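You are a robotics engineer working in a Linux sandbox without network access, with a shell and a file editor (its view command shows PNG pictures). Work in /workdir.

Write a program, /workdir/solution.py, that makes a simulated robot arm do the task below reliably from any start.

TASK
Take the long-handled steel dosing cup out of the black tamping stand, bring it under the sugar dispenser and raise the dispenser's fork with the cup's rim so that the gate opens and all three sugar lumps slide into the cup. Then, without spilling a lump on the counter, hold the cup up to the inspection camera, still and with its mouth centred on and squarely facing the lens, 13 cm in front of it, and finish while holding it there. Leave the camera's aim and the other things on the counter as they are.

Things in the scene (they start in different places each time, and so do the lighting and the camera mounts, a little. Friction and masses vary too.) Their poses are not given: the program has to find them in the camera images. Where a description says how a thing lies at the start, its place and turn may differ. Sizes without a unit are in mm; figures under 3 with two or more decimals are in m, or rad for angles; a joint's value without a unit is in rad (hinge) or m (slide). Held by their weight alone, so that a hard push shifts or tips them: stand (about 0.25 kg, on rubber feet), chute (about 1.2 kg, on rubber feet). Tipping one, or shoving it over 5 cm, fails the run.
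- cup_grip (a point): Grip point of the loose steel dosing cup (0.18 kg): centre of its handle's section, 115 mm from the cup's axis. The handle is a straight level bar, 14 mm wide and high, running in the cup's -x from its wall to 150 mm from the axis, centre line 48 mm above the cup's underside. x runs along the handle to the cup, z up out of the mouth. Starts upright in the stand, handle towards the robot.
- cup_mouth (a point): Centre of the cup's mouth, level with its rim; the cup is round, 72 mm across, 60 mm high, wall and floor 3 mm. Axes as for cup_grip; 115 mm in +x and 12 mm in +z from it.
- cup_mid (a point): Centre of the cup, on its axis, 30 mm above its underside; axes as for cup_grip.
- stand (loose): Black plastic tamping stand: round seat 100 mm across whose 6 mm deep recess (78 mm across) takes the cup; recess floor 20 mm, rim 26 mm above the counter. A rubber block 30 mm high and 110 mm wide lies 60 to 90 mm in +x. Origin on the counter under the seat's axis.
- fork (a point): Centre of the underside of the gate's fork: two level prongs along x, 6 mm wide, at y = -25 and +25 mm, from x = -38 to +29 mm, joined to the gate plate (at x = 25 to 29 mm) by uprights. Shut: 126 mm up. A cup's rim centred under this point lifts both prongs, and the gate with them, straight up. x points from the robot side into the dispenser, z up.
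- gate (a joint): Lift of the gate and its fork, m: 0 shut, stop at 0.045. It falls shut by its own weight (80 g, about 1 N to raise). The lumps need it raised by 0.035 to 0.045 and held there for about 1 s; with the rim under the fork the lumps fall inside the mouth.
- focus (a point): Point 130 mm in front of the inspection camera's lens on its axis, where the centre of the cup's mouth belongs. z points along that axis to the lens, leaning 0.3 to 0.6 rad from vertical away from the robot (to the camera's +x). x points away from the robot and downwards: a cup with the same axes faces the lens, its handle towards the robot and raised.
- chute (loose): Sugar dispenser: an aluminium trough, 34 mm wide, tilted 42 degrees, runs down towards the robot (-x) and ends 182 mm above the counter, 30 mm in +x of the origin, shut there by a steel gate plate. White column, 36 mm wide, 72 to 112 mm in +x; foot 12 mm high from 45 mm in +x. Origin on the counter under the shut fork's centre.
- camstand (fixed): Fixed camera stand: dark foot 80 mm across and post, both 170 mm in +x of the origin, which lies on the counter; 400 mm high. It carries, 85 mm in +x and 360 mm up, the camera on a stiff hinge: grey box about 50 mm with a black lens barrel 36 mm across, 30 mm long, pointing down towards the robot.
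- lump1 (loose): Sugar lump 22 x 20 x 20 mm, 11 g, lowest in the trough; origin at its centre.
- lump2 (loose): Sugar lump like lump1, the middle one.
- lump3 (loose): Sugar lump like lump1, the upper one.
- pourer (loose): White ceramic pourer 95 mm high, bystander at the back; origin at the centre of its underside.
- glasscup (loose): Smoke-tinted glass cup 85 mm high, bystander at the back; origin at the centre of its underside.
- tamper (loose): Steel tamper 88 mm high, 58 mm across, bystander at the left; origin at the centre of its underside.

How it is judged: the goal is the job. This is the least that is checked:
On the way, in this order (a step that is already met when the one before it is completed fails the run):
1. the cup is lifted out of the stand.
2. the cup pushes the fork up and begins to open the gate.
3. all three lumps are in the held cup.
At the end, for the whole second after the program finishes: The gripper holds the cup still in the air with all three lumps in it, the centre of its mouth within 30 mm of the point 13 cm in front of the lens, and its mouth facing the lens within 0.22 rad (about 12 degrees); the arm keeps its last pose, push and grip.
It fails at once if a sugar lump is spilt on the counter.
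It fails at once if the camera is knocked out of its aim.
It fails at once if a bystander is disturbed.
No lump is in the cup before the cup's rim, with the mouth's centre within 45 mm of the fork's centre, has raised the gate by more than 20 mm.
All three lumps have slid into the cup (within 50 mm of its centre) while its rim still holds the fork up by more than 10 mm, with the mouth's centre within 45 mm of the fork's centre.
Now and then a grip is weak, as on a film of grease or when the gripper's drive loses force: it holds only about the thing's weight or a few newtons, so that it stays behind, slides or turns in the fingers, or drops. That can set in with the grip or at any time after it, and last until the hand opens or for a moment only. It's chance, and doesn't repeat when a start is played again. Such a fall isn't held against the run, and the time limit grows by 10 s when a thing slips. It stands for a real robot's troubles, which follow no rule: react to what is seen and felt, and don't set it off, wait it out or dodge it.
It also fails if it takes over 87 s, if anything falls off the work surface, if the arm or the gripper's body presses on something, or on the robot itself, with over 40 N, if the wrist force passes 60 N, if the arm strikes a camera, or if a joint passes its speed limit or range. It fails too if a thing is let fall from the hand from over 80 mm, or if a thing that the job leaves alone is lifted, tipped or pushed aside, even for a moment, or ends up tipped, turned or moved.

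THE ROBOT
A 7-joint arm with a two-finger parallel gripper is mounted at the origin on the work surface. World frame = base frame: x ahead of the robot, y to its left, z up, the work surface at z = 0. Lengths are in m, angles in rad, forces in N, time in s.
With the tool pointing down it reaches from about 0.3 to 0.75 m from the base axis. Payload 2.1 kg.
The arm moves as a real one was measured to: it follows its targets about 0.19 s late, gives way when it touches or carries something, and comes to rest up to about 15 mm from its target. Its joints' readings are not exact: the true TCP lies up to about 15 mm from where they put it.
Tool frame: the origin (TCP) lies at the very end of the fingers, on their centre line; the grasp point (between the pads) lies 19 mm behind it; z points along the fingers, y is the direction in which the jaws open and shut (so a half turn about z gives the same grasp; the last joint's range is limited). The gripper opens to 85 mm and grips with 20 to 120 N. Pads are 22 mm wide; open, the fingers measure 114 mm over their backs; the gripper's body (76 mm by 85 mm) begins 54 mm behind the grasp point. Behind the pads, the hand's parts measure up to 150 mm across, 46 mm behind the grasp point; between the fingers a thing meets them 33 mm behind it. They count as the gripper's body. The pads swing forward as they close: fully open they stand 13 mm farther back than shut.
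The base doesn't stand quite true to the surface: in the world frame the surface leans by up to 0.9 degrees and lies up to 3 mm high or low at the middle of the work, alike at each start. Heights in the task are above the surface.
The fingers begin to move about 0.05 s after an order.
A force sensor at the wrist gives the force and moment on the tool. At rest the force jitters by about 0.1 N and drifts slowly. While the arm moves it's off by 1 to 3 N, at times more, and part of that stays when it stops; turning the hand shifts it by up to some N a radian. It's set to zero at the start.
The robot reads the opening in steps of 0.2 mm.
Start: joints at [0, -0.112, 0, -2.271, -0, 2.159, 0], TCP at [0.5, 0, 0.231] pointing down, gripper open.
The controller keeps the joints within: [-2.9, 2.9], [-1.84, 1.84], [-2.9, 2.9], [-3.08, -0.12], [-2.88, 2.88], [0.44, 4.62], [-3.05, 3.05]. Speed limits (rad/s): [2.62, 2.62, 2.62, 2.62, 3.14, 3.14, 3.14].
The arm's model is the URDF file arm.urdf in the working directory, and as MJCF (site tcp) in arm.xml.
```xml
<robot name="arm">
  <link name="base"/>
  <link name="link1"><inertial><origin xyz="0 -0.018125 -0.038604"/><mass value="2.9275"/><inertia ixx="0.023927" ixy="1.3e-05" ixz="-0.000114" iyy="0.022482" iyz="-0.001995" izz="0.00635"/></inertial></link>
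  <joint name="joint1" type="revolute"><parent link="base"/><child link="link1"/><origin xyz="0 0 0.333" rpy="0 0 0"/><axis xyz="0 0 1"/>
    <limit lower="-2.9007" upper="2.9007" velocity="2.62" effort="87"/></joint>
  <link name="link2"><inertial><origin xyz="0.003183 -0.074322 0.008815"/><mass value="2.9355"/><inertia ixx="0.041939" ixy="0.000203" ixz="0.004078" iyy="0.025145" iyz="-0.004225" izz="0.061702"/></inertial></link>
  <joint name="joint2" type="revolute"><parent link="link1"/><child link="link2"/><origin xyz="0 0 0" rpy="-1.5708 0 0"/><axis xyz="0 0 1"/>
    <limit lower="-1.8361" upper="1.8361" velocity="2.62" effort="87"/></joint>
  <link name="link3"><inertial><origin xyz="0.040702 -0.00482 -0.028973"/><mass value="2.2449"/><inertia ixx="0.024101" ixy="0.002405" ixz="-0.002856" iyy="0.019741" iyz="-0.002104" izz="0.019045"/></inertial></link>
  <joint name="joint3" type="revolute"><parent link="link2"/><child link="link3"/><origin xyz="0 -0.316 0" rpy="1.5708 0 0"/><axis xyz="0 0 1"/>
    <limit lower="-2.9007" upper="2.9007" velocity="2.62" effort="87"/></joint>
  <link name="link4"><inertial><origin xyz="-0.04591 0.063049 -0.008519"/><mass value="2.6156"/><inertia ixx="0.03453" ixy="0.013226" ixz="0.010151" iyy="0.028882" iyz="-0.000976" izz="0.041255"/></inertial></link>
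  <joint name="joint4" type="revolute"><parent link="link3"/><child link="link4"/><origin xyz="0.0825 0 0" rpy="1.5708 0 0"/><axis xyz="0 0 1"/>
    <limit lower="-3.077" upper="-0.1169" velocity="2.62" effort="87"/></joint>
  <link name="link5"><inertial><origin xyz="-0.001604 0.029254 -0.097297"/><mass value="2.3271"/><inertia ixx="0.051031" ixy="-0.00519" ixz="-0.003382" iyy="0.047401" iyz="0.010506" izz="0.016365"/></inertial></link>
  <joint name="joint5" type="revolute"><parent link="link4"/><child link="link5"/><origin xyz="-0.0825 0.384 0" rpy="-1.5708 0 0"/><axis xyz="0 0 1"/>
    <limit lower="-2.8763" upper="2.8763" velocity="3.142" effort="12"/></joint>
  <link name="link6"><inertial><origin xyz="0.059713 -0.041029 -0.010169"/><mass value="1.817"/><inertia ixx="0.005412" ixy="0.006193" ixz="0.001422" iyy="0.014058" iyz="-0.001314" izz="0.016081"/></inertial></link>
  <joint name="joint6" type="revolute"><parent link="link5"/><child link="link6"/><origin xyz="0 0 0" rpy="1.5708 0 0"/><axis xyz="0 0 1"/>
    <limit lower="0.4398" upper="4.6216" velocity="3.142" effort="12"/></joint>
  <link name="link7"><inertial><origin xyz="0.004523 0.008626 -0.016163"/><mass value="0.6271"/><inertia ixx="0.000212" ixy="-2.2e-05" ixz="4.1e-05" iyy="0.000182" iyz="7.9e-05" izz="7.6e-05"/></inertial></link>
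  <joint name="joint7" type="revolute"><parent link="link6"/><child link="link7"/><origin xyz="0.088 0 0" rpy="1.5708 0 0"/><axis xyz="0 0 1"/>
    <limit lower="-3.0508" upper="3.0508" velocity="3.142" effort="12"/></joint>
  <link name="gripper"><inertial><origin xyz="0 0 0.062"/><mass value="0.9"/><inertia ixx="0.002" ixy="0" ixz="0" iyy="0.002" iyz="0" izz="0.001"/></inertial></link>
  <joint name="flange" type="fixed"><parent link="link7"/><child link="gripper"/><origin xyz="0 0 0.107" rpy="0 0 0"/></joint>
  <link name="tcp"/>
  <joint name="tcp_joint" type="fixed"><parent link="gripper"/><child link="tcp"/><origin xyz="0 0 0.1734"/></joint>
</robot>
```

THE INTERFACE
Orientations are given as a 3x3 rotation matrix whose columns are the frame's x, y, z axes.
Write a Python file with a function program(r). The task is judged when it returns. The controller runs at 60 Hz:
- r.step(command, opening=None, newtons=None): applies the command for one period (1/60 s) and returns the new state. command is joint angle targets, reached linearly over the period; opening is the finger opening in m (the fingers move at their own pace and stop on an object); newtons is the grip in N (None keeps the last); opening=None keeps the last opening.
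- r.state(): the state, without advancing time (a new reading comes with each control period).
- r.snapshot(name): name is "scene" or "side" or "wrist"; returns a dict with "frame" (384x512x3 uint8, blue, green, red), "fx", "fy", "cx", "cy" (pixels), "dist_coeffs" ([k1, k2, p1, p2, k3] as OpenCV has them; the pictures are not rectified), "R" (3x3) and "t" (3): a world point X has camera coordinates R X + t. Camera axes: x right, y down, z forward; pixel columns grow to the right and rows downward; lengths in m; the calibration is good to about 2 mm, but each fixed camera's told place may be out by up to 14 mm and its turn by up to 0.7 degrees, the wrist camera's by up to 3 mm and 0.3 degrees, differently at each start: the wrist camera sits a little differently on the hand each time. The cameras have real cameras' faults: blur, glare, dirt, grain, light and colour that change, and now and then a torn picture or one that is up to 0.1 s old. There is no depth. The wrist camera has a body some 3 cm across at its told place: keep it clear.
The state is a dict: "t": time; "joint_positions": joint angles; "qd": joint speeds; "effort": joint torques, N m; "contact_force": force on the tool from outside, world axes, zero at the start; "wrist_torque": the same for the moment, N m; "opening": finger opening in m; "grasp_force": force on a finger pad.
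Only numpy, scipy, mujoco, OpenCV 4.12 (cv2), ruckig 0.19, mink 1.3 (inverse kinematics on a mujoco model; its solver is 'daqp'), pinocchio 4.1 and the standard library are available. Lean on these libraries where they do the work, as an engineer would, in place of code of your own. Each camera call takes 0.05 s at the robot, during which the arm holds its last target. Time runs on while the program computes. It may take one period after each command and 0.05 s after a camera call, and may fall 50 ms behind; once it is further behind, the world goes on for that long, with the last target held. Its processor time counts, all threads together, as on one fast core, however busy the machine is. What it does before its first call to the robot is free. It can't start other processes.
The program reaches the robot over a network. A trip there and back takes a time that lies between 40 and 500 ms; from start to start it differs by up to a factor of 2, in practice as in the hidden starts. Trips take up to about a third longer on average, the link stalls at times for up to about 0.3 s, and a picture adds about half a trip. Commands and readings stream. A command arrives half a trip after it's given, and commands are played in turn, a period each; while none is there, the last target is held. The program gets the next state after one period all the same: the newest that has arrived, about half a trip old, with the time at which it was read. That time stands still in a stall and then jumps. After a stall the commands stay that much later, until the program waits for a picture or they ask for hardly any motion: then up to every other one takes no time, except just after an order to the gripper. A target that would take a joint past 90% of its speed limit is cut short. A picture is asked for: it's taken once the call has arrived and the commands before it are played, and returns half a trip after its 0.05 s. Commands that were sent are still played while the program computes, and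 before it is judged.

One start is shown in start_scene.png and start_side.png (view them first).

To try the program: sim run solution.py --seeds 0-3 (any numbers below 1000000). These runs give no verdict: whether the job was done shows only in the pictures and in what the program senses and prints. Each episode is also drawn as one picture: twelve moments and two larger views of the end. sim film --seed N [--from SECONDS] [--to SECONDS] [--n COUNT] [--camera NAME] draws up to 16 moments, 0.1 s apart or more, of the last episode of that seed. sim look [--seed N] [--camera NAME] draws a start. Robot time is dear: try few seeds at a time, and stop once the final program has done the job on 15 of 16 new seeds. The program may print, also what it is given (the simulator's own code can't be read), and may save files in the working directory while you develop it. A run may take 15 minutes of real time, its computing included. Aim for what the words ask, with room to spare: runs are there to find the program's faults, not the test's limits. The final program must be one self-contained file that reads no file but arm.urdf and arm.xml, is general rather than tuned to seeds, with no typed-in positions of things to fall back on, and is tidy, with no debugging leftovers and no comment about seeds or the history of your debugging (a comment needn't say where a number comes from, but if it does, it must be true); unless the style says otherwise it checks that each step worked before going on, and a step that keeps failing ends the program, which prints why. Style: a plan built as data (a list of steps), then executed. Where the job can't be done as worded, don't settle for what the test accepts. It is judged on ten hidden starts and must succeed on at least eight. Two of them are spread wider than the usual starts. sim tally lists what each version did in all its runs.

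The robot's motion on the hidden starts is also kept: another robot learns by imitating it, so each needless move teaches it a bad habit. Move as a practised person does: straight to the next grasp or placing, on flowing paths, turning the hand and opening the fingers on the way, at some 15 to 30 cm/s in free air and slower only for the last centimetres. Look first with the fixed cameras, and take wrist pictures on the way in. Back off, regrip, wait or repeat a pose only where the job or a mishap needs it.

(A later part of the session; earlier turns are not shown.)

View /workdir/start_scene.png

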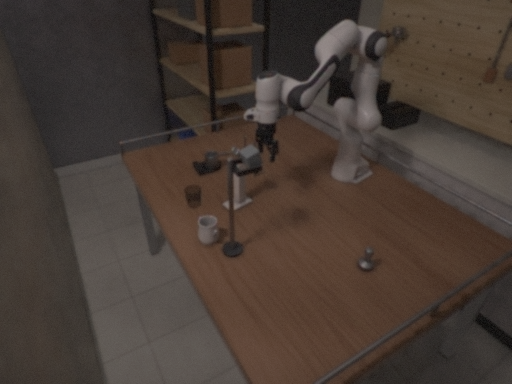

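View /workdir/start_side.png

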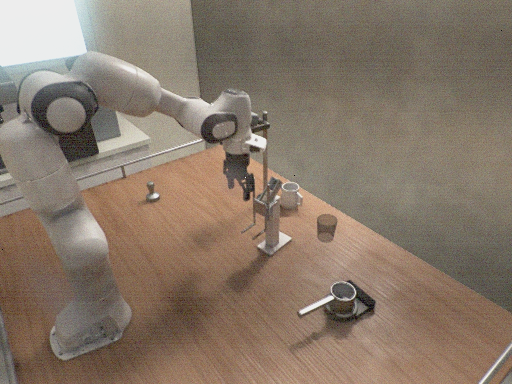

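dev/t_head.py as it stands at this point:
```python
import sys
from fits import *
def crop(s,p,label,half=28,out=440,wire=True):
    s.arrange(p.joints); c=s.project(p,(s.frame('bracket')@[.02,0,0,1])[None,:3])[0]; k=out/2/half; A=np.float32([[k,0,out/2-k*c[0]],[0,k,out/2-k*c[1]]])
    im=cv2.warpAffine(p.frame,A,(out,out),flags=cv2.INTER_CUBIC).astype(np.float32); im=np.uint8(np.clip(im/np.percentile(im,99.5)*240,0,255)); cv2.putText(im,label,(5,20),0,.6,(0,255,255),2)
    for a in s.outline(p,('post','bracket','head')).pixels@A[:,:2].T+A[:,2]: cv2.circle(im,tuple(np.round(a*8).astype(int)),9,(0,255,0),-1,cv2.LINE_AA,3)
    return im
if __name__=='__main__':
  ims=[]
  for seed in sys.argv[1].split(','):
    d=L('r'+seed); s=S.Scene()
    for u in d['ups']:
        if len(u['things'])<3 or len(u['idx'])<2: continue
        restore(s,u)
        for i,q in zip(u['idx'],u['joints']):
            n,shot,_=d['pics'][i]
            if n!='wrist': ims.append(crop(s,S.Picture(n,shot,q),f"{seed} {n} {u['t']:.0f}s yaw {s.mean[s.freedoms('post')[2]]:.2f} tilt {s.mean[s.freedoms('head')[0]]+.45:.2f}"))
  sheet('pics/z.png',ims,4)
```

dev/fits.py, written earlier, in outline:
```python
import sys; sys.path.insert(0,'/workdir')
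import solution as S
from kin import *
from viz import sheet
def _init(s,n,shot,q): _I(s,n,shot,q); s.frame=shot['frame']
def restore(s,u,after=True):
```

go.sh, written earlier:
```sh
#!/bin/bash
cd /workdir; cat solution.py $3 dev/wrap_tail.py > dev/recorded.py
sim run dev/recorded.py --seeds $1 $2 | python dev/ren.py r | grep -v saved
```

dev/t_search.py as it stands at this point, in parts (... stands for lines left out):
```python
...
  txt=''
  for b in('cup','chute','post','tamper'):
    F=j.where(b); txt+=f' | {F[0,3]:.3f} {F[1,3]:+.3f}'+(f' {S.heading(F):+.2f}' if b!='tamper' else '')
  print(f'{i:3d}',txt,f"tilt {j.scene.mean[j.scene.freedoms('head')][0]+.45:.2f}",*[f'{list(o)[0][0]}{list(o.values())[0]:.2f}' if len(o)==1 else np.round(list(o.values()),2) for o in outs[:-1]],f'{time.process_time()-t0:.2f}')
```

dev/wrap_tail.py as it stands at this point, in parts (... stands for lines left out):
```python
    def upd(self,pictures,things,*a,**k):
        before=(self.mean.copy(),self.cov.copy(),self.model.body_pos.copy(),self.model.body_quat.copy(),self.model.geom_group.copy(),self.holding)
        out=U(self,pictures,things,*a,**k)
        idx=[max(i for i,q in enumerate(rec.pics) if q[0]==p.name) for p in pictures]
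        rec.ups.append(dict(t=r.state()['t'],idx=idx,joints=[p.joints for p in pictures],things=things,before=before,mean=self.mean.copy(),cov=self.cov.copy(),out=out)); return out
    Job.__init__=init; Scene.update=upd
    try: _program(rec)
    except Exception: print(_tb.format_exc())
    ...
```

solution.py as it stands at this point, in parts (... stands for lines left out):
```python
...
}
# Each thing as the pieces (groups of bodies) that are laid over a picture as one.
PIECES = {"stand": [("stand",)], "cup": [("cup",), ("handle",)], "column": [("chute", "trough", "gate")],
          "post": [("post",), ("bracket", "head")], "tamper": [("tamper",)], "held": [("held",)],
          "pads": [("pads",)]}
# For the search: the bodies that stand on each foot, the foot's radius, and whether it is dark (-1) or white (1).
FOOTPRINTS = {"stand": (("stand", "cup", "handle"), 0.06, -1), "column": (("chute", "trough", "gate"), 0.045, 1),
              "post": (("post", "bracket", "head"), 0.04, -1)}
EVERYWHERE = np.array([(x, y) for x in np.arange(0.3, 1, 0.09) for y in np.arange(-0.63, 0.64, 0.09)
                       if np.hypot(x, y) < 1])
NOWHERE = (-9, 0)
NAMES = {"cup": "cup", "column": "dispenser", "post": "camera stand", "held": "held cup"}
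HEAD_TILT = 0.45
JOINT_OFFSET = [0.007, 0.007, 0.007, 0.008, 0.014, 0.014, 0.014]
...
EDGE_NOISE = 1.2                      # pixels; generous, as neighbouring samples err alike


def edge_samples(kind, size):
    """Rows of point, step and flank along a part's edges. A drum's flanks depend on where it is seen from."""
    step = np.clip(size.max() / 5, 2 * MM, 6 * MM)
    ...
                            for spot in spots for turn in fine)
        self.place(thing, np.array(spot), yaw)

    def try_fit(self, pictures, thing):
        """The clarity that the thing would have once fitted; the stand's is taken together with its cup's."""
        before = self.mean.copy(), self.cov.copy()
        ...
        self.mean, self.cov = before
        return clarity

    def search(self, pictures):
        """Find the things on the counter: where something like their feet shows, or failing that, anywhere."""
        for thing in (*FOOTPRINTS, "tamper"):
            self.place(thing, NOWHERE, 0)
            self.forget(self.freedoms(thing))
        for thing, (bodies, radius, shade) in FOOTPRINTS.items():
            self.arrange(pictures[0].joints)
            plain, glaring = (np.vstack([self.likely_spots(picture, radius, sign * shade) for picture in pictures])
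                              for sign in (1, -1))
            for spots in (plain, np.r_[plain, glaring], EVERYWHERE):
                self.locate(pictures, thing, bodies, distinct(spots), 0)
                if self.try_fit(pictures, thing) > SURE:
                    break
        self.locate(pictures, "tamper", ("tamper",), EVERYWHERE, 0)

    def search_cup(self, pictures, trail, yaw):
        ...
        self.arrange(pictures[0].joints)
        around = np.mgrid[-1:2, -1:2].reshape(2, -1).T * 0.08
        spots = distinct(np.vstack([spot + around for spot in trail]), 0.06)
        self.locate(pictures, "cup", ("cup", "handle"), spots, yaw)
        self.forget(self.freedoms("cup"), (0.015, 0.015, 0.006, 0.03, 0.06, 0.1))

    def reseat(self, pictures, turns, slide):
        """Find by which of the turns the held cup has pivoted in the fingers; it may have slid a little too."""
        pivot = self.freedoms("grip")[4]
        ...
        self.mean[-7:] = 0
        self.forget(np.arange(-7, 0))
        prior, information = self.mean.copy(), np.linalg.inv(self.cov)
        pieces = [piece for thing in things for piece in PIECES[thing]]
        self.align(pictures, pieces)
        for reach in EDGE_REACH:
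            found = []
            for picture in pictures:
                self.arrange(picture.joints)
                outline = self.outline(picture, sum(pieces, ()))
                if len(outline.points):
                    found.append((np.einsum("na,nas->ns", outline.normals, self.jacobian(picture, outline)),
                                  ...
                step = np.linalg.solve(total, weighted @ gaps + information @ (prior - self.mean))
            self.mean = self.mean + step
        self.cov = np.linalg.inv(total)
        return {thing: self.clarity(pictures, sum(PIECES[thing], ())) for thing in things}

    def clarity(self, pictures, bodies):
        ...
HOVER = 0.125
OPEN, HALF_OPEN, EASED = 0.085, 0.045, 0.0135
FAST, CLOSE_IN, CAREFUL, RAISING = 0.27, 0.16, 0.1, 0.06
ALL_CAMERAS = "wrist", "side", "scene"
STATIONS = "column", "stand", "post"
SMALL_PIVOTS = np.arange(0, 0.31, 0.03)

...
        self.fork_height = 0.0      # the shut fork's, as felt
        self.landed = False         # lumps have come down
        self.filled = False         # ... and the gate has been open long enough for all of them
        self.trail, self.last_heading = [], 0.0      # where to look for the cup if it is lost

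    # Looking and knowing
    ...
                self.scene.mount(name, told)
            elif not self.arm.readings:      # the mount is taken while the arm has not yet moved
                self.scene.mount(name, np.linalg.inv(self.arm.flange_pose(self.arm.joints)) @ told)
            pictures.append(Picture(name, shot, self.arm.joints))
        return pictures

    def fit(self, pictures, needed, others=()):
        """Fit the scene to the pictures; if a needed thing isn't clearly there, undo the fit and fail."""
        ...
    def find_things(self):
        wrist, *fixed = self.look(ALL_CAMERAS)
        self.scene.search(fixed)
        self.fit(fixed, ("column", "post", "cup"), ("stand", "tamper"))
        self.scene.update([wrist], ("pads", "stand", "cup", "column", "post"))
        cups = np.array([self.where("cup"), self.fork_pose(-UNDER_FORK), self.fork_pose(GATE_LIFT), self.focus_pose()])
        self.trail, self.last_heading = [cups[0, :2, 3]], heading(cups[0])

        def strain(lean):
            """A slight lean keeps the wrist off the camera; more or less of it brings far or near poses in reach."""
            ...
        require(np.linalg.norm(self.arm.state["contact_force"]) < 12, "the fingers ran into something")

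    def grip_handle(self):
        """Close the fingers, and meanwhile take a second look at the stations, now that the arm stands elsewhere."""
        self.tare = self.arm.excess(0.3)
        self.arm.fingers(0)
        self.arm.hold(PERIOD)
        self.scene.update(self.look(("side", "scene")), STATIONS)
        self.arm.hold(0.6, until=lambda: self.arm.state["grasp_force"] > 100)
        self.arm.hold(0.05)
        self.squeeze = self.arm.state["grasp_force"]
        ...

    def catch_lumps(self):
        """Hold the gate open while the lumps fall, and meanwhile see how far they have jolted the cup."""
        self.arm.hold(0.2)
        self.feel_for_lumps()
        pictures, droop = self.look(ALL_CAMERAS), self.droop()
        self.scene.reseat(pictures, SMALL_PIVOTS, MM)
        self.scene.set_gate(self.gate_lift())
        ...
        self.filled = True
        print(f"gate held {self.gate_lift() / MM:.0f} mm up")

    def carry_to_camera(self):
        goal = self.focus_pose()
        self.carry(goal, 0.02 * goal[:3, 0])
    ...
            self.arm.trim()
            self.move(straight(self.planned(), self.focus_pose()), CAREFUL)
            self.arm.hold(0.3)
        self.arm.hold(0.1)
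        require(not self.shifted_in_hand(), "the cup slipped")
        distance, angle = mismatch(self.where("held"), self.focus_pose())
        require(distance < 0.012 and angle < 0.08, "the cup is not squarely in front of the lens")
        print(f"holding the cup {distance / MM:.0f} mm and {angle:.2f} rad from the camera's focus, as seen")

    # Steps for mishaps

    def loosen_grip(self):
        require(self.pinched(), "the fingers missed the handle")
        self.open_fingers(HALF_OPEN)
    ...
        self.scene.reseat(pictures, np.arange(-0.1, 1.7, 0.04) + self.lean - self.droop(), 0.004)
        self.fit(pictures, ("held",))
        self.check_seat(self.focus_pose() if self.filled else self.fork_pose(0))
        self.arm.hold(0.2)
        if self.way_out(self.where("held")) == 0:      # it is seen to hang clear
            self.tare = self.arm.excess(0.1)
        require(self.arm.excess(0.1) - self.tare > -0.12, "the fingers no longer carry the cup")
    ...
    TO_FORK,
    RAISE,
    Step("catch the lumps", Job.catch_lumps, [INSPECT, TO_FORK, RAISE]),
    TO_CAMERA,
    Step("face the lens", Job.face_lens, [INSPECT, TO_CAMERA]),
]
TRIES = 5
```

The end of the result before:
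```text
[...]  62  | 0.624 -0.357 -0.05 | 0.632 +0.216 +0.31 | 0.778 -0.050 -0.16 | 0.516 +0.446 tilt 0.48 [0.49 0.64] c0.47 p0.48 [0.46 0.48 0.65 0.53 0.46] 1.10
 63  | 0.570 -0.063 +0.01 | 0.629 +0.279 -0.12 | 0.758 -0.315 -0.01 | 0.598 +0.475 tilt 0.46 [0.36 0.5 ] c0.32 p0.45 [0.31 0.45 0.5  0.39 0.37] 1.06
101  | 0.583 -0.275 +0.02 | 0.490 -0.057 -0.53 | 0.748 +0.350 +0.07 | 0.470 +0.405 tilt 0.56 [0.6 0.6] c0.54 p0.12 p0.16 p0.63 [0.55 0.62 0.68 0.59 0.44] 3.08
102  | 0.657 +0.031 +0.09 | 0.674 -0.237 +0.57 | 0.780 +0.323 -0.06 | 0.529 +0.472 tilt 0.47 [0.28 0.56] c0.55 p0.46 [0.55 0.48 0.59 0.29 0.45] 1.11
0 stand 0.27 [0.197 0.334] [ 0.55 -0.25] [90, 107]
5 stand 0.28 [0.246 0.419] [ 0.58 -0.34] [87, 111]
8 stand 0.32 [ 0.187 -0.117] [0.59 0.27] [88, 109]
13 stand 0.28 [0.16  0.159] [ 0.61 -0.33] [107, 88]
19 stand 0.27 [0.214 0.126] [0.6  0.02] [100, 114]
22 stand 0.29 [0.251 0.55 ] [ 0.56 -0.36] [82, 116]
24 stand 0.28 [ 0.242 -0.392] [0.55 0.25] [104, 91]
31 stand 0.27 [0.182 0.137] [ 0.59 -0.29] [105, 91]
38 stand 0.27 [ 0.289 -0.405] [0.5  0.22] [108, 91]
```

```bash
cd /workdir && export OMP_NUM_THREADS=1 OPENBLAS_NUM_THREADS=1; dev/go.sh 45 ""; python dev/t_head.py 45; cat > dev/t_yaw.py <<'E'
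import sys
from fits import *
np.set_printoptions(precision=0,linewidth=200)
for seed in sys.argv[1].split(','):
    d=L('r'+seed); s=S.Scene(); U=[u for u in d['ups'] if len(u['things'])>=3 and len(u['idx'])>=2]; restore(s,U[2]); k=s.freedoms('post')[2]; h=s.freedoms('head')[0]; print(seed,s.mean[k].round(2),(s.mean[h]+.45).round(2)); Y=np.arange(-.3,.31,.04); print(' '*11,Y*100)
    for u in U[:3]:
        for i,q in zip(u['idx'],u['joints']):
            n,shot,_=d['pics'][i]
            if n=='wrist': continue
            p=S.Picture(n,shot,q); row=[]
            for y in Y:
                s.mean[k]=y; sc=[]
                for t in(-.12,-.04,.04,.12): s.mean[h]=t; s.arrange(q); o=s.outline(p,('bracket','head')); sc.append(p.slide(o,0)[0][0]-.2*o.weights.sum())
                row.append(max(sc))
            print(f"{u['t']:5.1f} {n:5s}",np.array(row))
E
python dev/t_yaw.py 45,19,20,21,55
```

View /workdir/pics/z.png

```text
seed 45: ran (16.01 s, 1.34 s of it while the program computed)
  peaks (forces smoothed over 0.04 s; joint_speed as a share of its limit): {'wrist_N': 3.46, 'joint_speed': 0.39}
  printed:
    gate held 36 mm up
    holding the cup 2 mm and 0.01 rad from the camera's focus, as seen
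    end t 14.6083
seed 45 drawn, picture: /workdir/pics/film_102_45.png
1 run
45 -0.1 0.45
            [-30. -26. -22. -18. -14. -10.  -6.  -2.   2.   6.  10.  14.  18.  22.  26.  30.]
  1.5 side  [0. 0. 0. 0. 0. 0. 0. 0. 0. 0. 0. 0. 0. 0. 0. 0.]
  1.5 scene [ 1.  3.  3.  6.  6.  6.  6.  7.  8. 10. 11. 11. 10.  9.  6.  4.]
  5.4 side  [-6. -4. -2.  1.  2.  4.  5.  8. 10. 13. 15. 13.  9.  5. -0. -4.]
  5.4 scene [ 1.  3.  4.  6.  7.  5.  6.  6.  8.  9. 10. 10. 11.  9.  7.  5.]
 10.8 side  [-5. -3. -1.  2.  3.  4.  6.  9. 11. 13. 15. 13. 10.  5. -0. -4.]
 10.8 scene [-2. -0.  0.  1.  3.  2.  2.  4.  6.  7.  8.  9. 10. 10.  7.  5.]
19 -0.13 0.48
            [-30. -26. -22. -18. -14. -10.  -6.  -2.   2.   6.  10.  14.  18.  22.  26.  30.]
  3.9 side  [ 0.  0.  0.  0.  0.  0.  0.  0. -0. -0. -0. -1. -1. -1. -1. -1.]
  3.9 scene [ 16.  17.  19.  20.  21.  21.  21.  20.  17.  11.   6.   2.  -2.  -5.  -8. -10.]
  7.0 side  [ 9. 10. 13. 16. 17. 19. 18. 16. 11.  7.  3.  2. -1. -2. -3. -4.]
  7.0 scene [ 6. 10. 13. 16. 16. 16. 15. 13.  9.  6.  3.  0. -2. -4. -7. -9.]
 11.7 side  [ 9. 10. 13. 16. 16. 19. 17. 15. 10.  7.  2.  1. -1. -2. -3. -4.]
 11.7 scene [12. 13. 16. 20. 21. 22. 23. 20. 18. 12.  8.  3. -0. -4. -7. -9.]
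20 -0.09 0.35
            [-30. -26. -22. -18. -14. -10.  -6.  -2.   2.   6.  10.  14.  18.  22.  26.  30.]
  1.4 side  [-1.  3.  8. 14. 20. 24. 22. 13.  4. -2. -5. -8. -8. -8. -6. -7.]
  1.4 scene [-0.  1.  3.  4.  5.  5.  4.  4.  3.  1. -1. -5. -6. -7. -7. -9.]
  5.0 side  [-1.  3.  8. 14. 20. 24. 21. 12.  4. -3. -5. -8. -8. -8. -6. -7.]
  5.0 scene [ -1.   1.   3.   4.   5.   6.   4.   4.   2.   0.  -1.  -5.  -6.  -7.  -9. -12.]
 10.6 side  [-1.  3.  8. 14. 20. 24. 22. 13.  4. -2. -5. -8. -8. -8. -6. -7.]
 10.6 scene [ -1.  -1.  -1.  -0.   1.   2.   1.   1.   0.  -1.  -3.  -5.  -7.  -8.  -9. -11.]
21 -0.49 0.5
            [-30. -26. -22. -18. -14. -10.  -6.  -2.   2.   6.  10.  14.  18.  22.  26.  30.]
  2.9 side  [ 1. -0.  1.  0.  1.  1.  1.  3.  3.  3.  4.  4.  4.  3.  1.  1.]
  2.9 scene [-4. -4. -5. -5. -5. -5. -6. -5. -5. -5. -3. -3. -4. -5. -7. -9.]
  6.8 side  [-0. -1. -0. -0.  2.  3.  5.  9. 13. 14. 11.  8.  4.  1. -1. -2.]
  6.8 scene [ -7.  -8.  -9. -10.  -9.  -9.  -8.  -6.  -5.  -5.  -3.  -3.  -3.  -4.  -5.  -7.]
 12.9 side  [-3. -2. -0.  2.  2.  4.  5.  9. 12. 12.  9.  6.  2. -0. -1. -2.]
 12.9 scene [ 1.  0. -0. -2. -1. -2. -1.  2.  3.  4.  6.  6.  5.  2. -1. -4.]
55 0.02 0.57
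            [-30. -26. -22. -18. -14. -10.  -6.  -2.   2.   6.  10.  14.  18.  22.  26.  30.]
  1.8 side  [-6. -3. -1.  0.  0.  2.  5.  8. 10.  8.  3. -2. -7. -6. -5. -6.]
  1.8 scene [-1. -0. -0.  1.  2.  3.  4.  3.  4.  4.  3.  1.  1. -0. -2. -3.]
  6.3 side  [-9. -5. -3.  0.  3.  7. 12. 16. 18. 13.  5. -2. -7. -8. -8. -8.]
  6.3 scene [-1.  0. -1. -0.  0.  2.  3.  4.  5.  6.  6.  5.  3.  3.  1. -0.]
 13.2 side  [-6. -3. -1.  2.  4.  7. 12. 17. 17. 14.  5. -2. -7. -7. -8. -9.]
 13.2 scene [-1.  2.  2.  4.  5.  7.  8.  7.  8.  7.  6.  3.  3.  2. -0. -1.]
```

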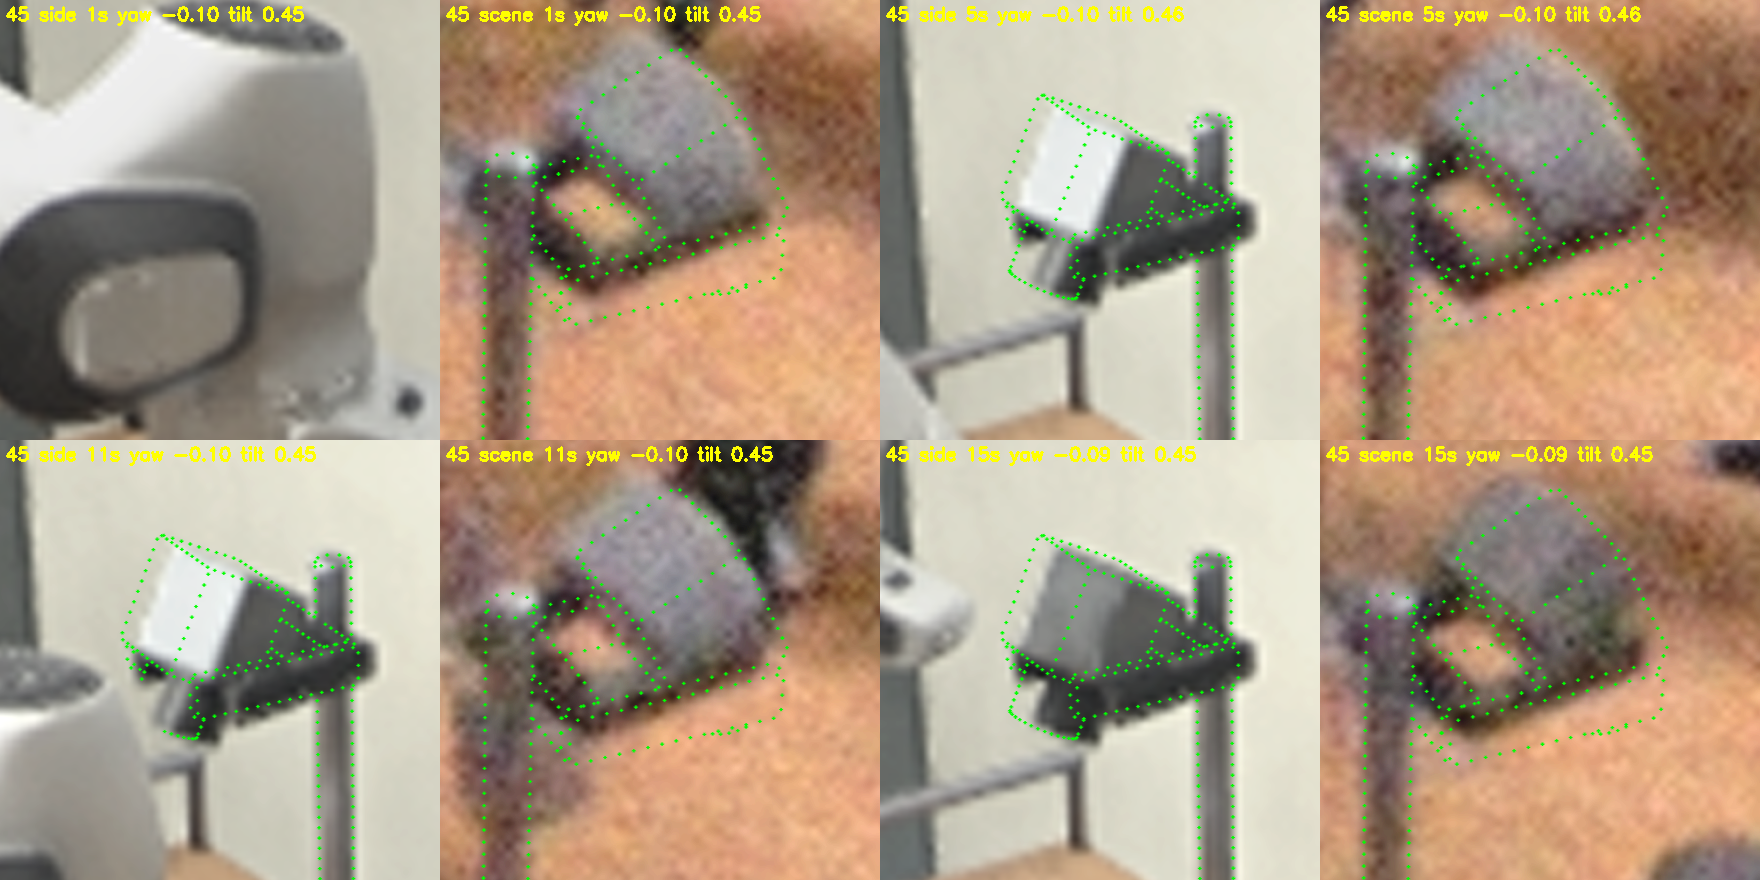

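```bash
cd /workdir && export OMP_NUM_THREADS=1 OPENBLAS_NUM_THREADS=1; python - <<'E'
s=open('solution.py').read()
def rep(a,b,n=1):
    global s
    assert s.count(a)==n,(a,s.count(a)); s=s.replace(a,b)
rep('''          "post": [("post",), ("bracket", "head")], "tamper": [("tamper",)], "held": [("held",)],
          "pads": [("pads",)]}
# For the search: the bodies that stand on each foot, the foot's radius, and whether it is dark (-1) or white (1).
FOOTPRINTS = {"stand": (("stand", "cup", "handle"), 0.06, -1), "column": (("chute", "trough", "gate"), 0.045, 1),
              "post": (("post", "bracket", "head"), 0.04, -1)}
''','''          "post": [("post",)], "camera": [("bracket", "head")], "tamper": [("tamper",)], "held": [("held",)],
          "pads": [("pads",)]}
# For the search: the things that stand on each foot, the foot's radius, and whether it is dark (-1) or white (1).
FOOTPRINTS = {"stand": (("stand", "cup"), 0.06, -1), "column": (("column",), 0.045, 1),
              "post": (("post", "camera"), 0.04, -1)}
''')
rep('''NAMES = {"cup": "cup", "column": "dispenser", "post": "camera stand", "held": "held cup"}''','''NAMES = {"cup": "cup", "column": "dispenser", "post": "camera stand", "camera": "camera", "held": "held cup"}''')
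rep('''def edge_samples(kind, size):''','''def bodies_of(*things):
    return [body for thing in things for piece in PIECES[thing] for body in piece]


def edge_samples(kind, size):''')
a=s.index("    def try_fit(self"); b=s.index("    def search(")
s=s[:a]+'''    def try_fit(self, pictures, things):
        """The clarity that the things together would have once fitted."""
        before = self.mean.copy(), self.cov.copy()
        self.update(pictures, things)
        clarity = self.clarity(pictures, bodies_of(*things))
        self.mean, self.cov = before
        return clarity

'''+s[b:]
rep('''        for thing in (*FOOTPRINTS, "tamper"):
            self.place(thing, NOWHERE, 0)
            self.forget(self.freedoms(thing))
        for thing, (bodies, radius, shade) in FOOTPRINTS.items():''','''        for foot in (*FOOTPRINTS, "tamper"):
            self.place(foot, NOWHERE, 0)
            self.forget(self.freedoms(foot))
        for foot, (things, radius, shade) in FOOTPRINTS.items():''')
rep('''                self.locate(pictures, thing, bodies, distinct(spots), 0)
                if self.try_fit(pictures, thing) > SURE:''','''                self.locate(pictures, foot, bodies_of(*things), distinct(spots), 0)
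                if self.try_fit(pictures, things) > SURE:''')
rep('''self.locate(pictures, "tamper", ("tamper",), EVERYWHERE, 0)''','''self.locate(pictures, "tamper", bodies_of("tamper"), EVERYWHERE, 0)''')
rep('''self.locate(pictures, "cup", ("cup", "handle"), spots, yaw)''','''self.locate(pictures, "cup", bodies_of("cup"), spots, yaw)''')
rep('''        pieces = [piece for thing in things for piece in PIECES[thing]]
        self.align(pictures, pieces)
''','''        self.align(pictures, [piece for thing in things for piece in PIECES[thing]])
''')
rep("self.outline(picture, sum(pieces, ()))","self.outline(picture, bodies_of(*things))")
rep("self.clarity(pictures, sum(PIECES[thing], ()))","self.clarity(pictures, bodies_of(thing))")
rep('''    def reseat(self''','''    def search_aim(self, pictures):
        """Find afresh how the inspection camera is turned about its post, once that is placed, and then its tilt."""
        aim = [self.freedoms("post")[2], self.freedoms("head")[0]]

        def score(angles):
            self.mean[aim] = angles
            return sum(self.match(picture, bodies_of("camera"), 0)[0] for picture in pictures)

        yaw, _ = max(((yaw, 0) for yaw in np.arange(-0.8, 0.81, 0.05)), key=score)
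        self.mean[aim] = max(((yaw, tilt) for tilt in np.arange(-0.18, 0.19, 0.06)), key=score)
        self.forget(aim, (0.05, 0.08))

    def reseat(self''')
rep('''STATIONS = "column", "stand", "post"''','''STATIONS = "column", "stand", "post", "camera"''')
rep('''ALL_CAMERAS = "wrist", "side", "scene"
''','''FIXED_CAMERAS = "side", "scene"
ALL_CAMERAS = "wrist", *FIXED_CAMERAS
''')
rep('''        self.trail, self.last_heading = [], 0.0      # where''','''        self.views = deque(maxlen=6)                 # the latest pictures from the fixed cameras
        self.trail, self.last_heading = [], 0.0      # where''')
rep('''            pictures.append(Picture(name, shot, self.arm.joints))
''','''            pictures.append(Picture(name, shot, self.arm.joints))
        self.views.extend(picture for picture in pictures if picture.name != "wrist")
''')
rep('''        self.fit(fixed, ("column", "post", "cup"), ("stand", "tamper"))
        self.scene.update([wrist], ("pads", "stand", "cup", "column", "post"))
''','''        self.fit(fixed, ("column", "post", "cup"), ("stand", "tamper"))
        self.scene.search_aim(fixed)
        self.scene.update(fixed, ("camera",))
        self.scene.update([wrist], ("pads", "stand", "cup", "column", "post"))
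''')
rep('''        self.scene.update(self.look(("side", "scene")), STATIONS)
''','''        self.scene.doubt("column", (0, 0, 0.03))
        self.scene.update(list(self.views)[-2:] + self.look(FIXED_CAMERAS), ("column",))
''')
rep("take a second look at the stations, now","take a second look at the dispenser, now")
rep('''    def carry_to_camera(self):''','''    def find_aim(self):
        """Settle the camera's aim from the pictures so far together, as the arm hides it in some of them."""
        self.scene.search_aim(self.views)
        self.scene.doubt("post", (0.002, 0.002, 0))
        self.fit(self.views, ("post", "camera"))

    def carry_to_camera(self):''')
rep('''    def loosen_grip(self):''','''    def look_again(self):
        self.look(FIXED_CAMERAS)

    def loosen_grip(self):''')
rep('''    TO_CAMERA,
    Step("face''','''    Step("find the camera's aim", Job.find_aim, [Step("look again", Job.look_again)]),
    TO_CAMERA,
    Step("face''')
rep('''        self.arm.hold(0.2)
        self.feel_for_lumps()
        pictures, droop''','''        self.arm.hold(0.1)
        self.feel_for_lumps()
        pictures, droop''')
open('solution.py','w').write(s)
s=open('dev/t_search.py').read()
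s=s[:s.index("  print(f'{i:3d}'")]+'''  yaw=j.scene.mean[j.scene.freedoms('post')[2]]; print(f'{i:3d}',txt,f"tilt {j.scene.mean[j.scene.freedoms('head')][0]+.45:.2f}",len(outs),np.round(list(outs[-3].values()),2),f"cam {outs[-2]['camera']:.2f}",f'{time.process_time()-t0:.2f}')\n'''
open('dev/t_search.py','w').write(s)
s=open('dev/wrap_tail.py').read()
s=s.replace("idx=[max(i for i,q in enumerate(rec.pics) if q[0]==p.name) for p in pictures]","idx=[p._i for p in pictures]").replace("    Job.__init__=init;","    PI=Picture.__init__\n    def pinit(self,*a): PI(self,*a); self._i=len(rec.pics)-1\n    Picture.__init__=pinit; Job.__init__=init;")
open('dev/wrap_tail.py','w').write(s)
E
python dev/t_search.py
```

```text
  0  | 0.549 -0.248 -0.10 | 0.556 -0.003 +0.31 | 0.723 +0.278 -0.15 | 0.545 +0.405 tilt 0.45 6 [0.5  0.65 0.64 0.55 0.44] cam 0.47 1.12
  1  | 0.621 -0.058 +0.09 | 0.624 -0.273 +0.08 | 0.804 +0.275 +0.03 | 0.576 +0.432 tilt 0.56 6 [0.53 0.69 0.69 0.5  0.48] cam 0.41 1.25
  2  | 0.486 +0.338 +0.00 | 0.611 -0.034 -0.53 | 0.656 -0.263 -0.15 | 0.583 +0.497 tilt 0.33 6 [0.51 0.71 0.62 0.52 0.42] cam 0.44 1.16
  3  | 0.579 -0.088 -0.03 | 0.646 -0.255 -0.14 | 0.748 +0.202 +0.01 | 0.599 +0.508 tilt 0.47 6 [0.52 0.73 0.58 0.54 0.46] cam 0.53 1.17
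  4  | 0.613 +0.260 -0.01 | 0.600 -0.035 +0.25 | 0.781 -0.338 +0.01 | 0.529 +0.501 tilt 0.35 6 [0.37 0.57 0.49 0.33 0.43] cam 0.40 1.10
  5  | 0.581 -0.340 -0.15 | 0.632 +0.253 -0.17 | 0.752 -0.091 -0.13 | 0.507 +0.512 tilt 0.27 6 [0.45 0.69 0.64 0.52 0.42] cam 0.47 1.08
  6  | 0.573 -0.257 -0.17 | 0.609 +0.271 -0.09 | 0.763 +0.096 +0.13 | 0.531 +0.510 tilt 0.47 6 [0.48 0.71 0.63 0.59 0.48] cam 0.49 1.11
  7  | 0.538 -0.292 +0.06 | 0.487 +0.008 -0.04 | 0.691 +0.320 -0.09 | 0.496 +0.609 tilt 0.46 6 [0.52 0.56 0.55 0.54 0.41] cam 0.39 1.15
  8  | 0.590 +0.270 +0.09 | 0.582 -0.310 +0.14 | 0.798 -0.089 -0.10 | 0.608 +0.503 tilt 0.44 6 [0.51 0.62 0.68 0.43 0.49] cam 0.43 1.14
  9  | 0.504 -0.249 +0.22 | 0.635 +0.048 +0.29 | 0.734 +0.314 -0.19 | 0.536 +0.506 tilt 0.40 6 [0.51 0.7  0.69 0.56 0.39] cam 0.45 1.12
 10  | 0.625 -0.294 -0.32 | 0.632 -0.010 -0.07 | 0.837 +0.249 -0.06 | 0.592 +0.471 tilt 0.45 6 [0.53 0.63 0.73 0.48 0.47] cam 0.41 1.10
 11  | 0.600 -0.050 +0.39 | 0.604 +0.171 -0.27 | 0.773 -0.381 +0.01 | 0.586 +0.441 tilt 0.51 6 [0.46 0.68 0.64 0.42 0.44] cam 0.48 1.10
 12  | 0.544 -0.185 -0.17 | 0.585 +0.016 +0.00 | 0.660 +0.423 +0.04 | 0.401 +0.561 tilt 0.37 6 [0.49 0.77 0.7  0.6  0.44] cam 0.45 1.09
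 13  | 0.614 -0.329 -0.11 | 0.570 -0.080 -0.44 | 0.777 +0.283 +0.11 | 0.520 +0.546 tilt 0.34 6 [0.54 0.69 0.7  0.56 0.46] cam 0.50 1.15
 14  | 0.561 -0.100 +0.25 | 0.571 -0.307 +0.12 | 0.738 +0.158 -0.13 | 0.541 +0.508 tilt 0.60 6 [0.56 0.67 0.65 0.48 0.46] cam 0.38 1.17
 15  | 0.511 +0.385 -0.27 | 0.586 -0.209 +0.37 | 0.668 +0.069 +0.14 | 0.436 +0.592 tilt 0.58 6 [0.55 0.53 0.65 0.45 0.46] cam 0.27 1.12
 16  | 0.554 -0.390 -0.00 | 0.580 +0.023 -0.09 | 0.762 +0.202 +0.08 | 0.566 +0.499 tilt 0.44 7 [0.53 0.55 0.68 0.62 0.4 ] cam 0.35 1.48
 17  | 0.559 +0.243 -0.02 | 0.645 -0.285 +0.12 | 0.681 -0.039 +0.00 | 0.523 +0.461 tilt 0.55 6 [0.43 0.59 0.61 0.42 0.4 ] cam 0.39 1.09
 18  | 0.493 +0.203 -0.13 | 0.522 -0.382 +0.05 | 0.708 -0.092 +0.09 | 0.429 +0.371 tilt 0.47 6 [0.49 0.69 0.65 0.41 0.46] cam 0.44 1.11
 19  | 0.600 +0.017 -0.22 | 0.617 -0.206 -0.27 | 0.775 +0.324 -0.02 | 0.530 +0.492 tilt 0.46 7 [0.57 0.66 0.61 0.59 0.44] cam 0.47 1.40
 20  | 0.539 +0.185 +0.17 | 0.576 -0.269 -0.14 | 0.719 -0.159 -0.09 | 0.575 +0.462 tilt 0.34 6 [0.48 0.49 0.63 0.4  0.34] cam 0.42 1.11
 21  | 0.524 -0.259 -0.34 | 0.523 +0.235 -0.30 | 0.671 +0.074 +0.04 | 0.433 +0.505 tilt 0.37 6 [0.39 0.57 0.53 0.37 0.35] cam 0.28 1.16
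 22  | 0.563 -0.363 +0.01 | 0.571 +0.302 +0.25 | 0.764 -0.066 -0.19 | 0.525 +0.492 tilt 0.47 6 [0.56 0.77 0.63 0.59 0.45] cam 0.54 1.11
 23  | 0.612 +0.267 -0.17 | 0.638 +0.006 +0.14 | 0.786 -0.357 -0.07 | 0.627 +0.468 tilt 0.56 6 [0.48 0.71 0.57 0.42 0.45] cam 0.47 1.17
 24  | 0.551 +0.249 -0.17 | 0.556 -0.060 -0.13 | 0.759 -0.333 -0.05 | 0.516 +0.522 tilt 0.43 6 [0.53 0.7  0.65 0.53 0.42] cam 0.51 1.17
 25  | 0.522 -0.390 -0.04 | 0.556 -0.087 +0.15 | 0.694 +0.223 +0.11 | 0.471 +0.558 tilt 0.51 6 [0.49 0.58 0.66 0.55 0.43] cam 0.30 1.17
 26  | 0.574 -0.067 +0.26 | 0.543 -0.399 -0.12 | 0.717 +0.205 -0.05 | 0.532 +0.462 tilt 0.44 6 [0.52 0.58 0.59 0.49 0.53] cam 0.39 1.27
 27  | 0.543 +0.182 +0.01 | 0.627 -0.070 -0.14 | 0.678 -0.404 -0.13 | 0.497 +0.552 tilt 0.29 6 [0.49 0.72 0.69 0.51 0.46] cam 0.54 1.18
 28  | 0.531 -0.083 -0.36 | 0.638 -0.229 +0.33 | 0.762 +0.272 +0.15 | 0.637 +0.487 tilt 0.62 6 [0.58 0.57 0.64 0.58 0.46] cam 0.46 1.20
 29  | 0.503 +0.220 +0.03 | 0.591 -0.030 -0.31 | 0.669 -0.395 +0.06 | 0.530 +0.466 tilt 0.37 6 [0.51 0.76 0.64 0.49 0.44] cam 0.44 1.18
 30  | 0.551 -0.191 +0.10 | 0.503 +0.333 -0.26 | 0.748 +0.133 +0.05 | 0.655 +0.435 tilt 0.38 6 [0.48 0.67 0.69 0.56 0.48] cam 0.47 1.13
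 31  | 0.592 -0.293 -0.10 | 0.608 +0.024 -0.09 | 0.749 +0.327 +0.24 | 0.546 +0.485 tilt 0.48 6 [0.47 0.68 0.64 0.46 0.45] cam 0.39 1.10
 32  | 0.586 +0.415 -0.22 | 0.659 -0.238 +0.49 | 0.798 +0.141 -0.01 | 0.613 +0.544 tilt 0.42 6 [0.55 0.77 0.67 0.52 0.4 ] cam 0.52 1.09
 33  | 0.484 -0.351 +0.00 | 0.593 -0.091 +0.11 | 0.669 +0.221 -0.16 | 0.588 +0.485 tilt 0.50 6 [0.48 0.69 0.64 0.51 0.45] cam 0.37 1.11
 34  | 0.491 +0.213 +0.24 | 0.541 -0.301 -0.05 | 0.701 -0.082 +0.05 | 0.555 +0.550 tilt 0.31 6 [0.6  0.71 0.6  0.42 0.45] cam 0.49 1.08
 35  | 0.584 -0.126 +0.05 | 0.601 +0.300 -0.21 | 0.740 -0.355 +0.17 | 0.561 +0.501 tilt 0.41 6 [0.47 0.71 0.69 0.49 0.51] cam 0.48 1.06
 36  | 0.609 +0.052 -0.17 | 0.557 +0.288 +0.20 | 0.745 -0.276 -0.03 | 0.520 +0.455 tilt 0.31 6 [0.57 0.76 0.66 0.57 0.46] cam 0.55 1.10
 37  | 0.541 +0.362 +0.02 | 0.567 -0.088 +0.05 | 0.670 -0.260 +0.06 | 0.441 +0.592 tilt 0.33 6 [0.52 0.6  0.61 0.44 0.42] cam 0.46 1.09
 38  | 0.502 +0.219 +0.02 | 0.495 -0.253 +0.41 | 0.708 -0.122 -0.18 | 0.445 +0.366 tilt 0.40 6 [0.63 0.73 0.65 0.47 0.46] cam 0.41 1.12
 39  | 0.532 +0.128 +0.10 | 0.566 +0.352 -0.18 | 0.731 -0.168 +0.04 | 0.494 +0.488 tilt 0.45 6 [0.44 0.7  0.62 0.41 0.45] cam 0.45 1.06
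 40  | 0.625 +0.002 -0.10 | 0.608 +0.203 +0.19 | 0.786 -0.339 -0.20 | 0.510 +0.465 tilt 0.45 6 [0.51 0.69 0.59 0.41 0.45] cam 0.46 1.06
 41  | 0.566 -0.316 +0.32 | 0.598 +0.273 +0.30 | 0.776 -0.005 +0.11 | 0.566 +0.489 tilt 0.36 6 [0.48 0.63 0.63 0.47 0.39] cam 0.48 1.09
 42  | 0.587 +0.338 +0.14 | 0.512 -0.096 +0.16 | 0.704 -0.234 +0.19 | 0.513 +0.509 tilt 0.45 6 [0.46 0.56 0.54 0.36 0.35] cam 0.39 1.13
 43  | 0.578 -0.036 +0.10 | 0.614 +0.271 +0.16 | 0.735 -0.295 +0.14 | 0.532 +0.445 tilt 0.35 6 [0.41 0.61 0.64 0.44 0.44] cam 0.41 1.12
 44  | 0.573 -0.024 +0.35 | 0.559 +0.307 +0.27 | 0.787 -0.345 -0.06 | 0.560 +0.444 tilt 0.47 6 [0.48 0.68 0.58 0.5  0.45] cam 0.47 1.12
 45  | 0.566 -0.303 +0.30 | 0.591 +0.056 -0.07 | 0.743 +0.314 +0.15 | 0.507 +0.455 tilt 0.47 6 [0.47 0.62 0.63 0.52 0.46] cam 0.34 1.08
 46  | 0.645 +0.264 -0.08 | 0.615 -0.125 +0.17 | 0.784 -0.297 -0.00 | 0.515 +0.489 tilt 0.51 6 [0.51 0.68 0.55 0.4  0.45] cam 0.49 1.11
 47  | 0.544 +0.066 -0.28 | 0.519 -0.217 +0.23 | 0.693 +0.413 +0.10 | 0.479 +0.429 tilt 0.55 6 [0.48 0.59 0.62 0.54 0.43] cam 0.39 1.13
 48  | 0.573 +0.328 +0.18 | 0.607 -0.220 +0.22 | 0.765 +0.020 -0.16 | 0.539 +0.462 tilt 0.57 6 [0.52 0.65 0.61 0.43 0.44] cam 0.45 1.11
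 49  | 0.567 -0.080 -0.11 | 0.613 +0.253 +0.15 | 0.725 -0.368 +0.05 | 0.624 +0.526 tilt 0.34 6 [0.42 0.74 0.57 0.5  0.43] cam 0.52 1.15
 50  | 0.584 -0.281 +0.27 | 0.558 +0.091 +0.11 | 0.780 +0.342 -0.07 | 0.534 +0.520 tilt 0.47 7 [0.49 0.6  0.62 0.46 0.36] cam 0.33 1.34
 51  | 0.540 +0.181 -0.26 | 0.486 -0.316 -0.42 | 0.698 -0.104 +0.09 | 0.401 +0.601 tilt 0.43 6 [0.57 0.68 0.63 0.41 0.45] cam 0.45 1.15
 52  | 0.585 +0.033 -0.24 | 0.543 -0.350 -0.16 | 0.757 +0.306 -0.04 | 0.504 +0.434 tilt 0.39 6 [0.5  0.6  0.61 0.48 0.46] cam 0.47 1.11
 53  | 0.603 +0.366 +0.32 | 0.672 -0.205 -0.15 | 0.779 +0.047 -0.11 | 0.601 +0.505 tilt 0.30 6 [0.51 0.71 0.63 0.45 0.47] cam 0.55 1.14
 54  | 0.562 +0.069 -0.07 | 0.592 +0.237 +0.03 | 0.795 -0.189 +0.07 | 0.587 +0.515 tilt 0.43 6 [0.4  0.58 0.66 0.44 0.5 ] cam 0.46 1.05
 55  | 0.473 -0.389 -0.09 | 0.589 +0.247 +0.23 | 0.677 -0.063 +0.03 | 0.466 +0.594 tilt 0.53 6 [0.49 0.57 0.57 0.43 0.42] cam 0.29 1.08
 56  | 0.617 -0.317 +0.05 | 0.587 -0.093 -0.07 | 0.801 +0.278 +0.07 | 0.583 +0.517 tilt 0.49 6 [0.51 0.62 0.66 0.46 0.42] cam 0.35 1.09
 57  | 0.538 +0.242 -0.26 | 0.520 -0.219 +0.00 | 0.688 -0.079 -0.02 | 0.478 +0.494 tilt 0.58 6 [0.56 0.67 0.65 0.51 0.47] cam 0.40 1.08
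 58  | 0.492 +0.234 +0.03 | 0.603 +0.052 -0.34 | 0.681 -0.381 -0.09 | 0.566 +0.461 tilt 0.44 6 [0.41 0.63 0.65 0.38 0.48] cam 0.39 1.11
 59  | 0.519 -0.137 -0.21 | 0.595 +0.328 +0.12 | 0.682 -0.375 +0.07 | 0.555 +0.457 tilt 0.51 6 [0.46 0.72 0.57 0.47 0.43] cam 0.49 1.10
 60  | 0.550 -0.095 +0.27 | 0.562 +0.330 +0.39 | 0.679 -0.443 -0.18 | 0.479 +0.444 tilt 0.45 6 [0.46 0.69 0.63 0.48 0.41] cam 0.44 1.13
 61  | 0.611 -0.235 -0.06 | 0.602 +0.210 +0.10 | 0.802 +0.092 +0.06 | 0.609 +0.513 tilt 0.29 6 [0.5  0.59 0.61 0.55 0.46] cam 0.50 1.30
 62  | 0.625 -0.357 -0.05 | 0.632 +0.217 +0.31 | 0.778 -0.050 -0.23 | 0.517 +0.446 tilt 0.52 6 [0.46 0.58 0.65 0.53 0.46] cam 0.36 1.21
 63  | 0.571 -0.063 +0.01 | 0.629 +0.279 -0.12 | 0.759 -0.315 -0.02 | 0.599 +0.475 tilt 0.48 6 [0.31 0.51 0.5  0.39 0.37] cam 0.37 1.16
101  | 0.582 -0.274 +0.02 | 0.489 -0.057 -0.53 | 0.746 +0.347 +0.06 | 0.469 +0.404 tilt 0.57 8 [0.55 0.77 0.68 0.6  0.44] cam 0.40 3.22
102  | 0.657 +0.032 +0.09 | 0.674 -0.237 +0.57 | 0.781 +0.324 -0.07 | 0.530 +0.472 tilt 0.46 6 [0.55 0.5  0.6  0.29 0.45] cam 0.44 1.41
```

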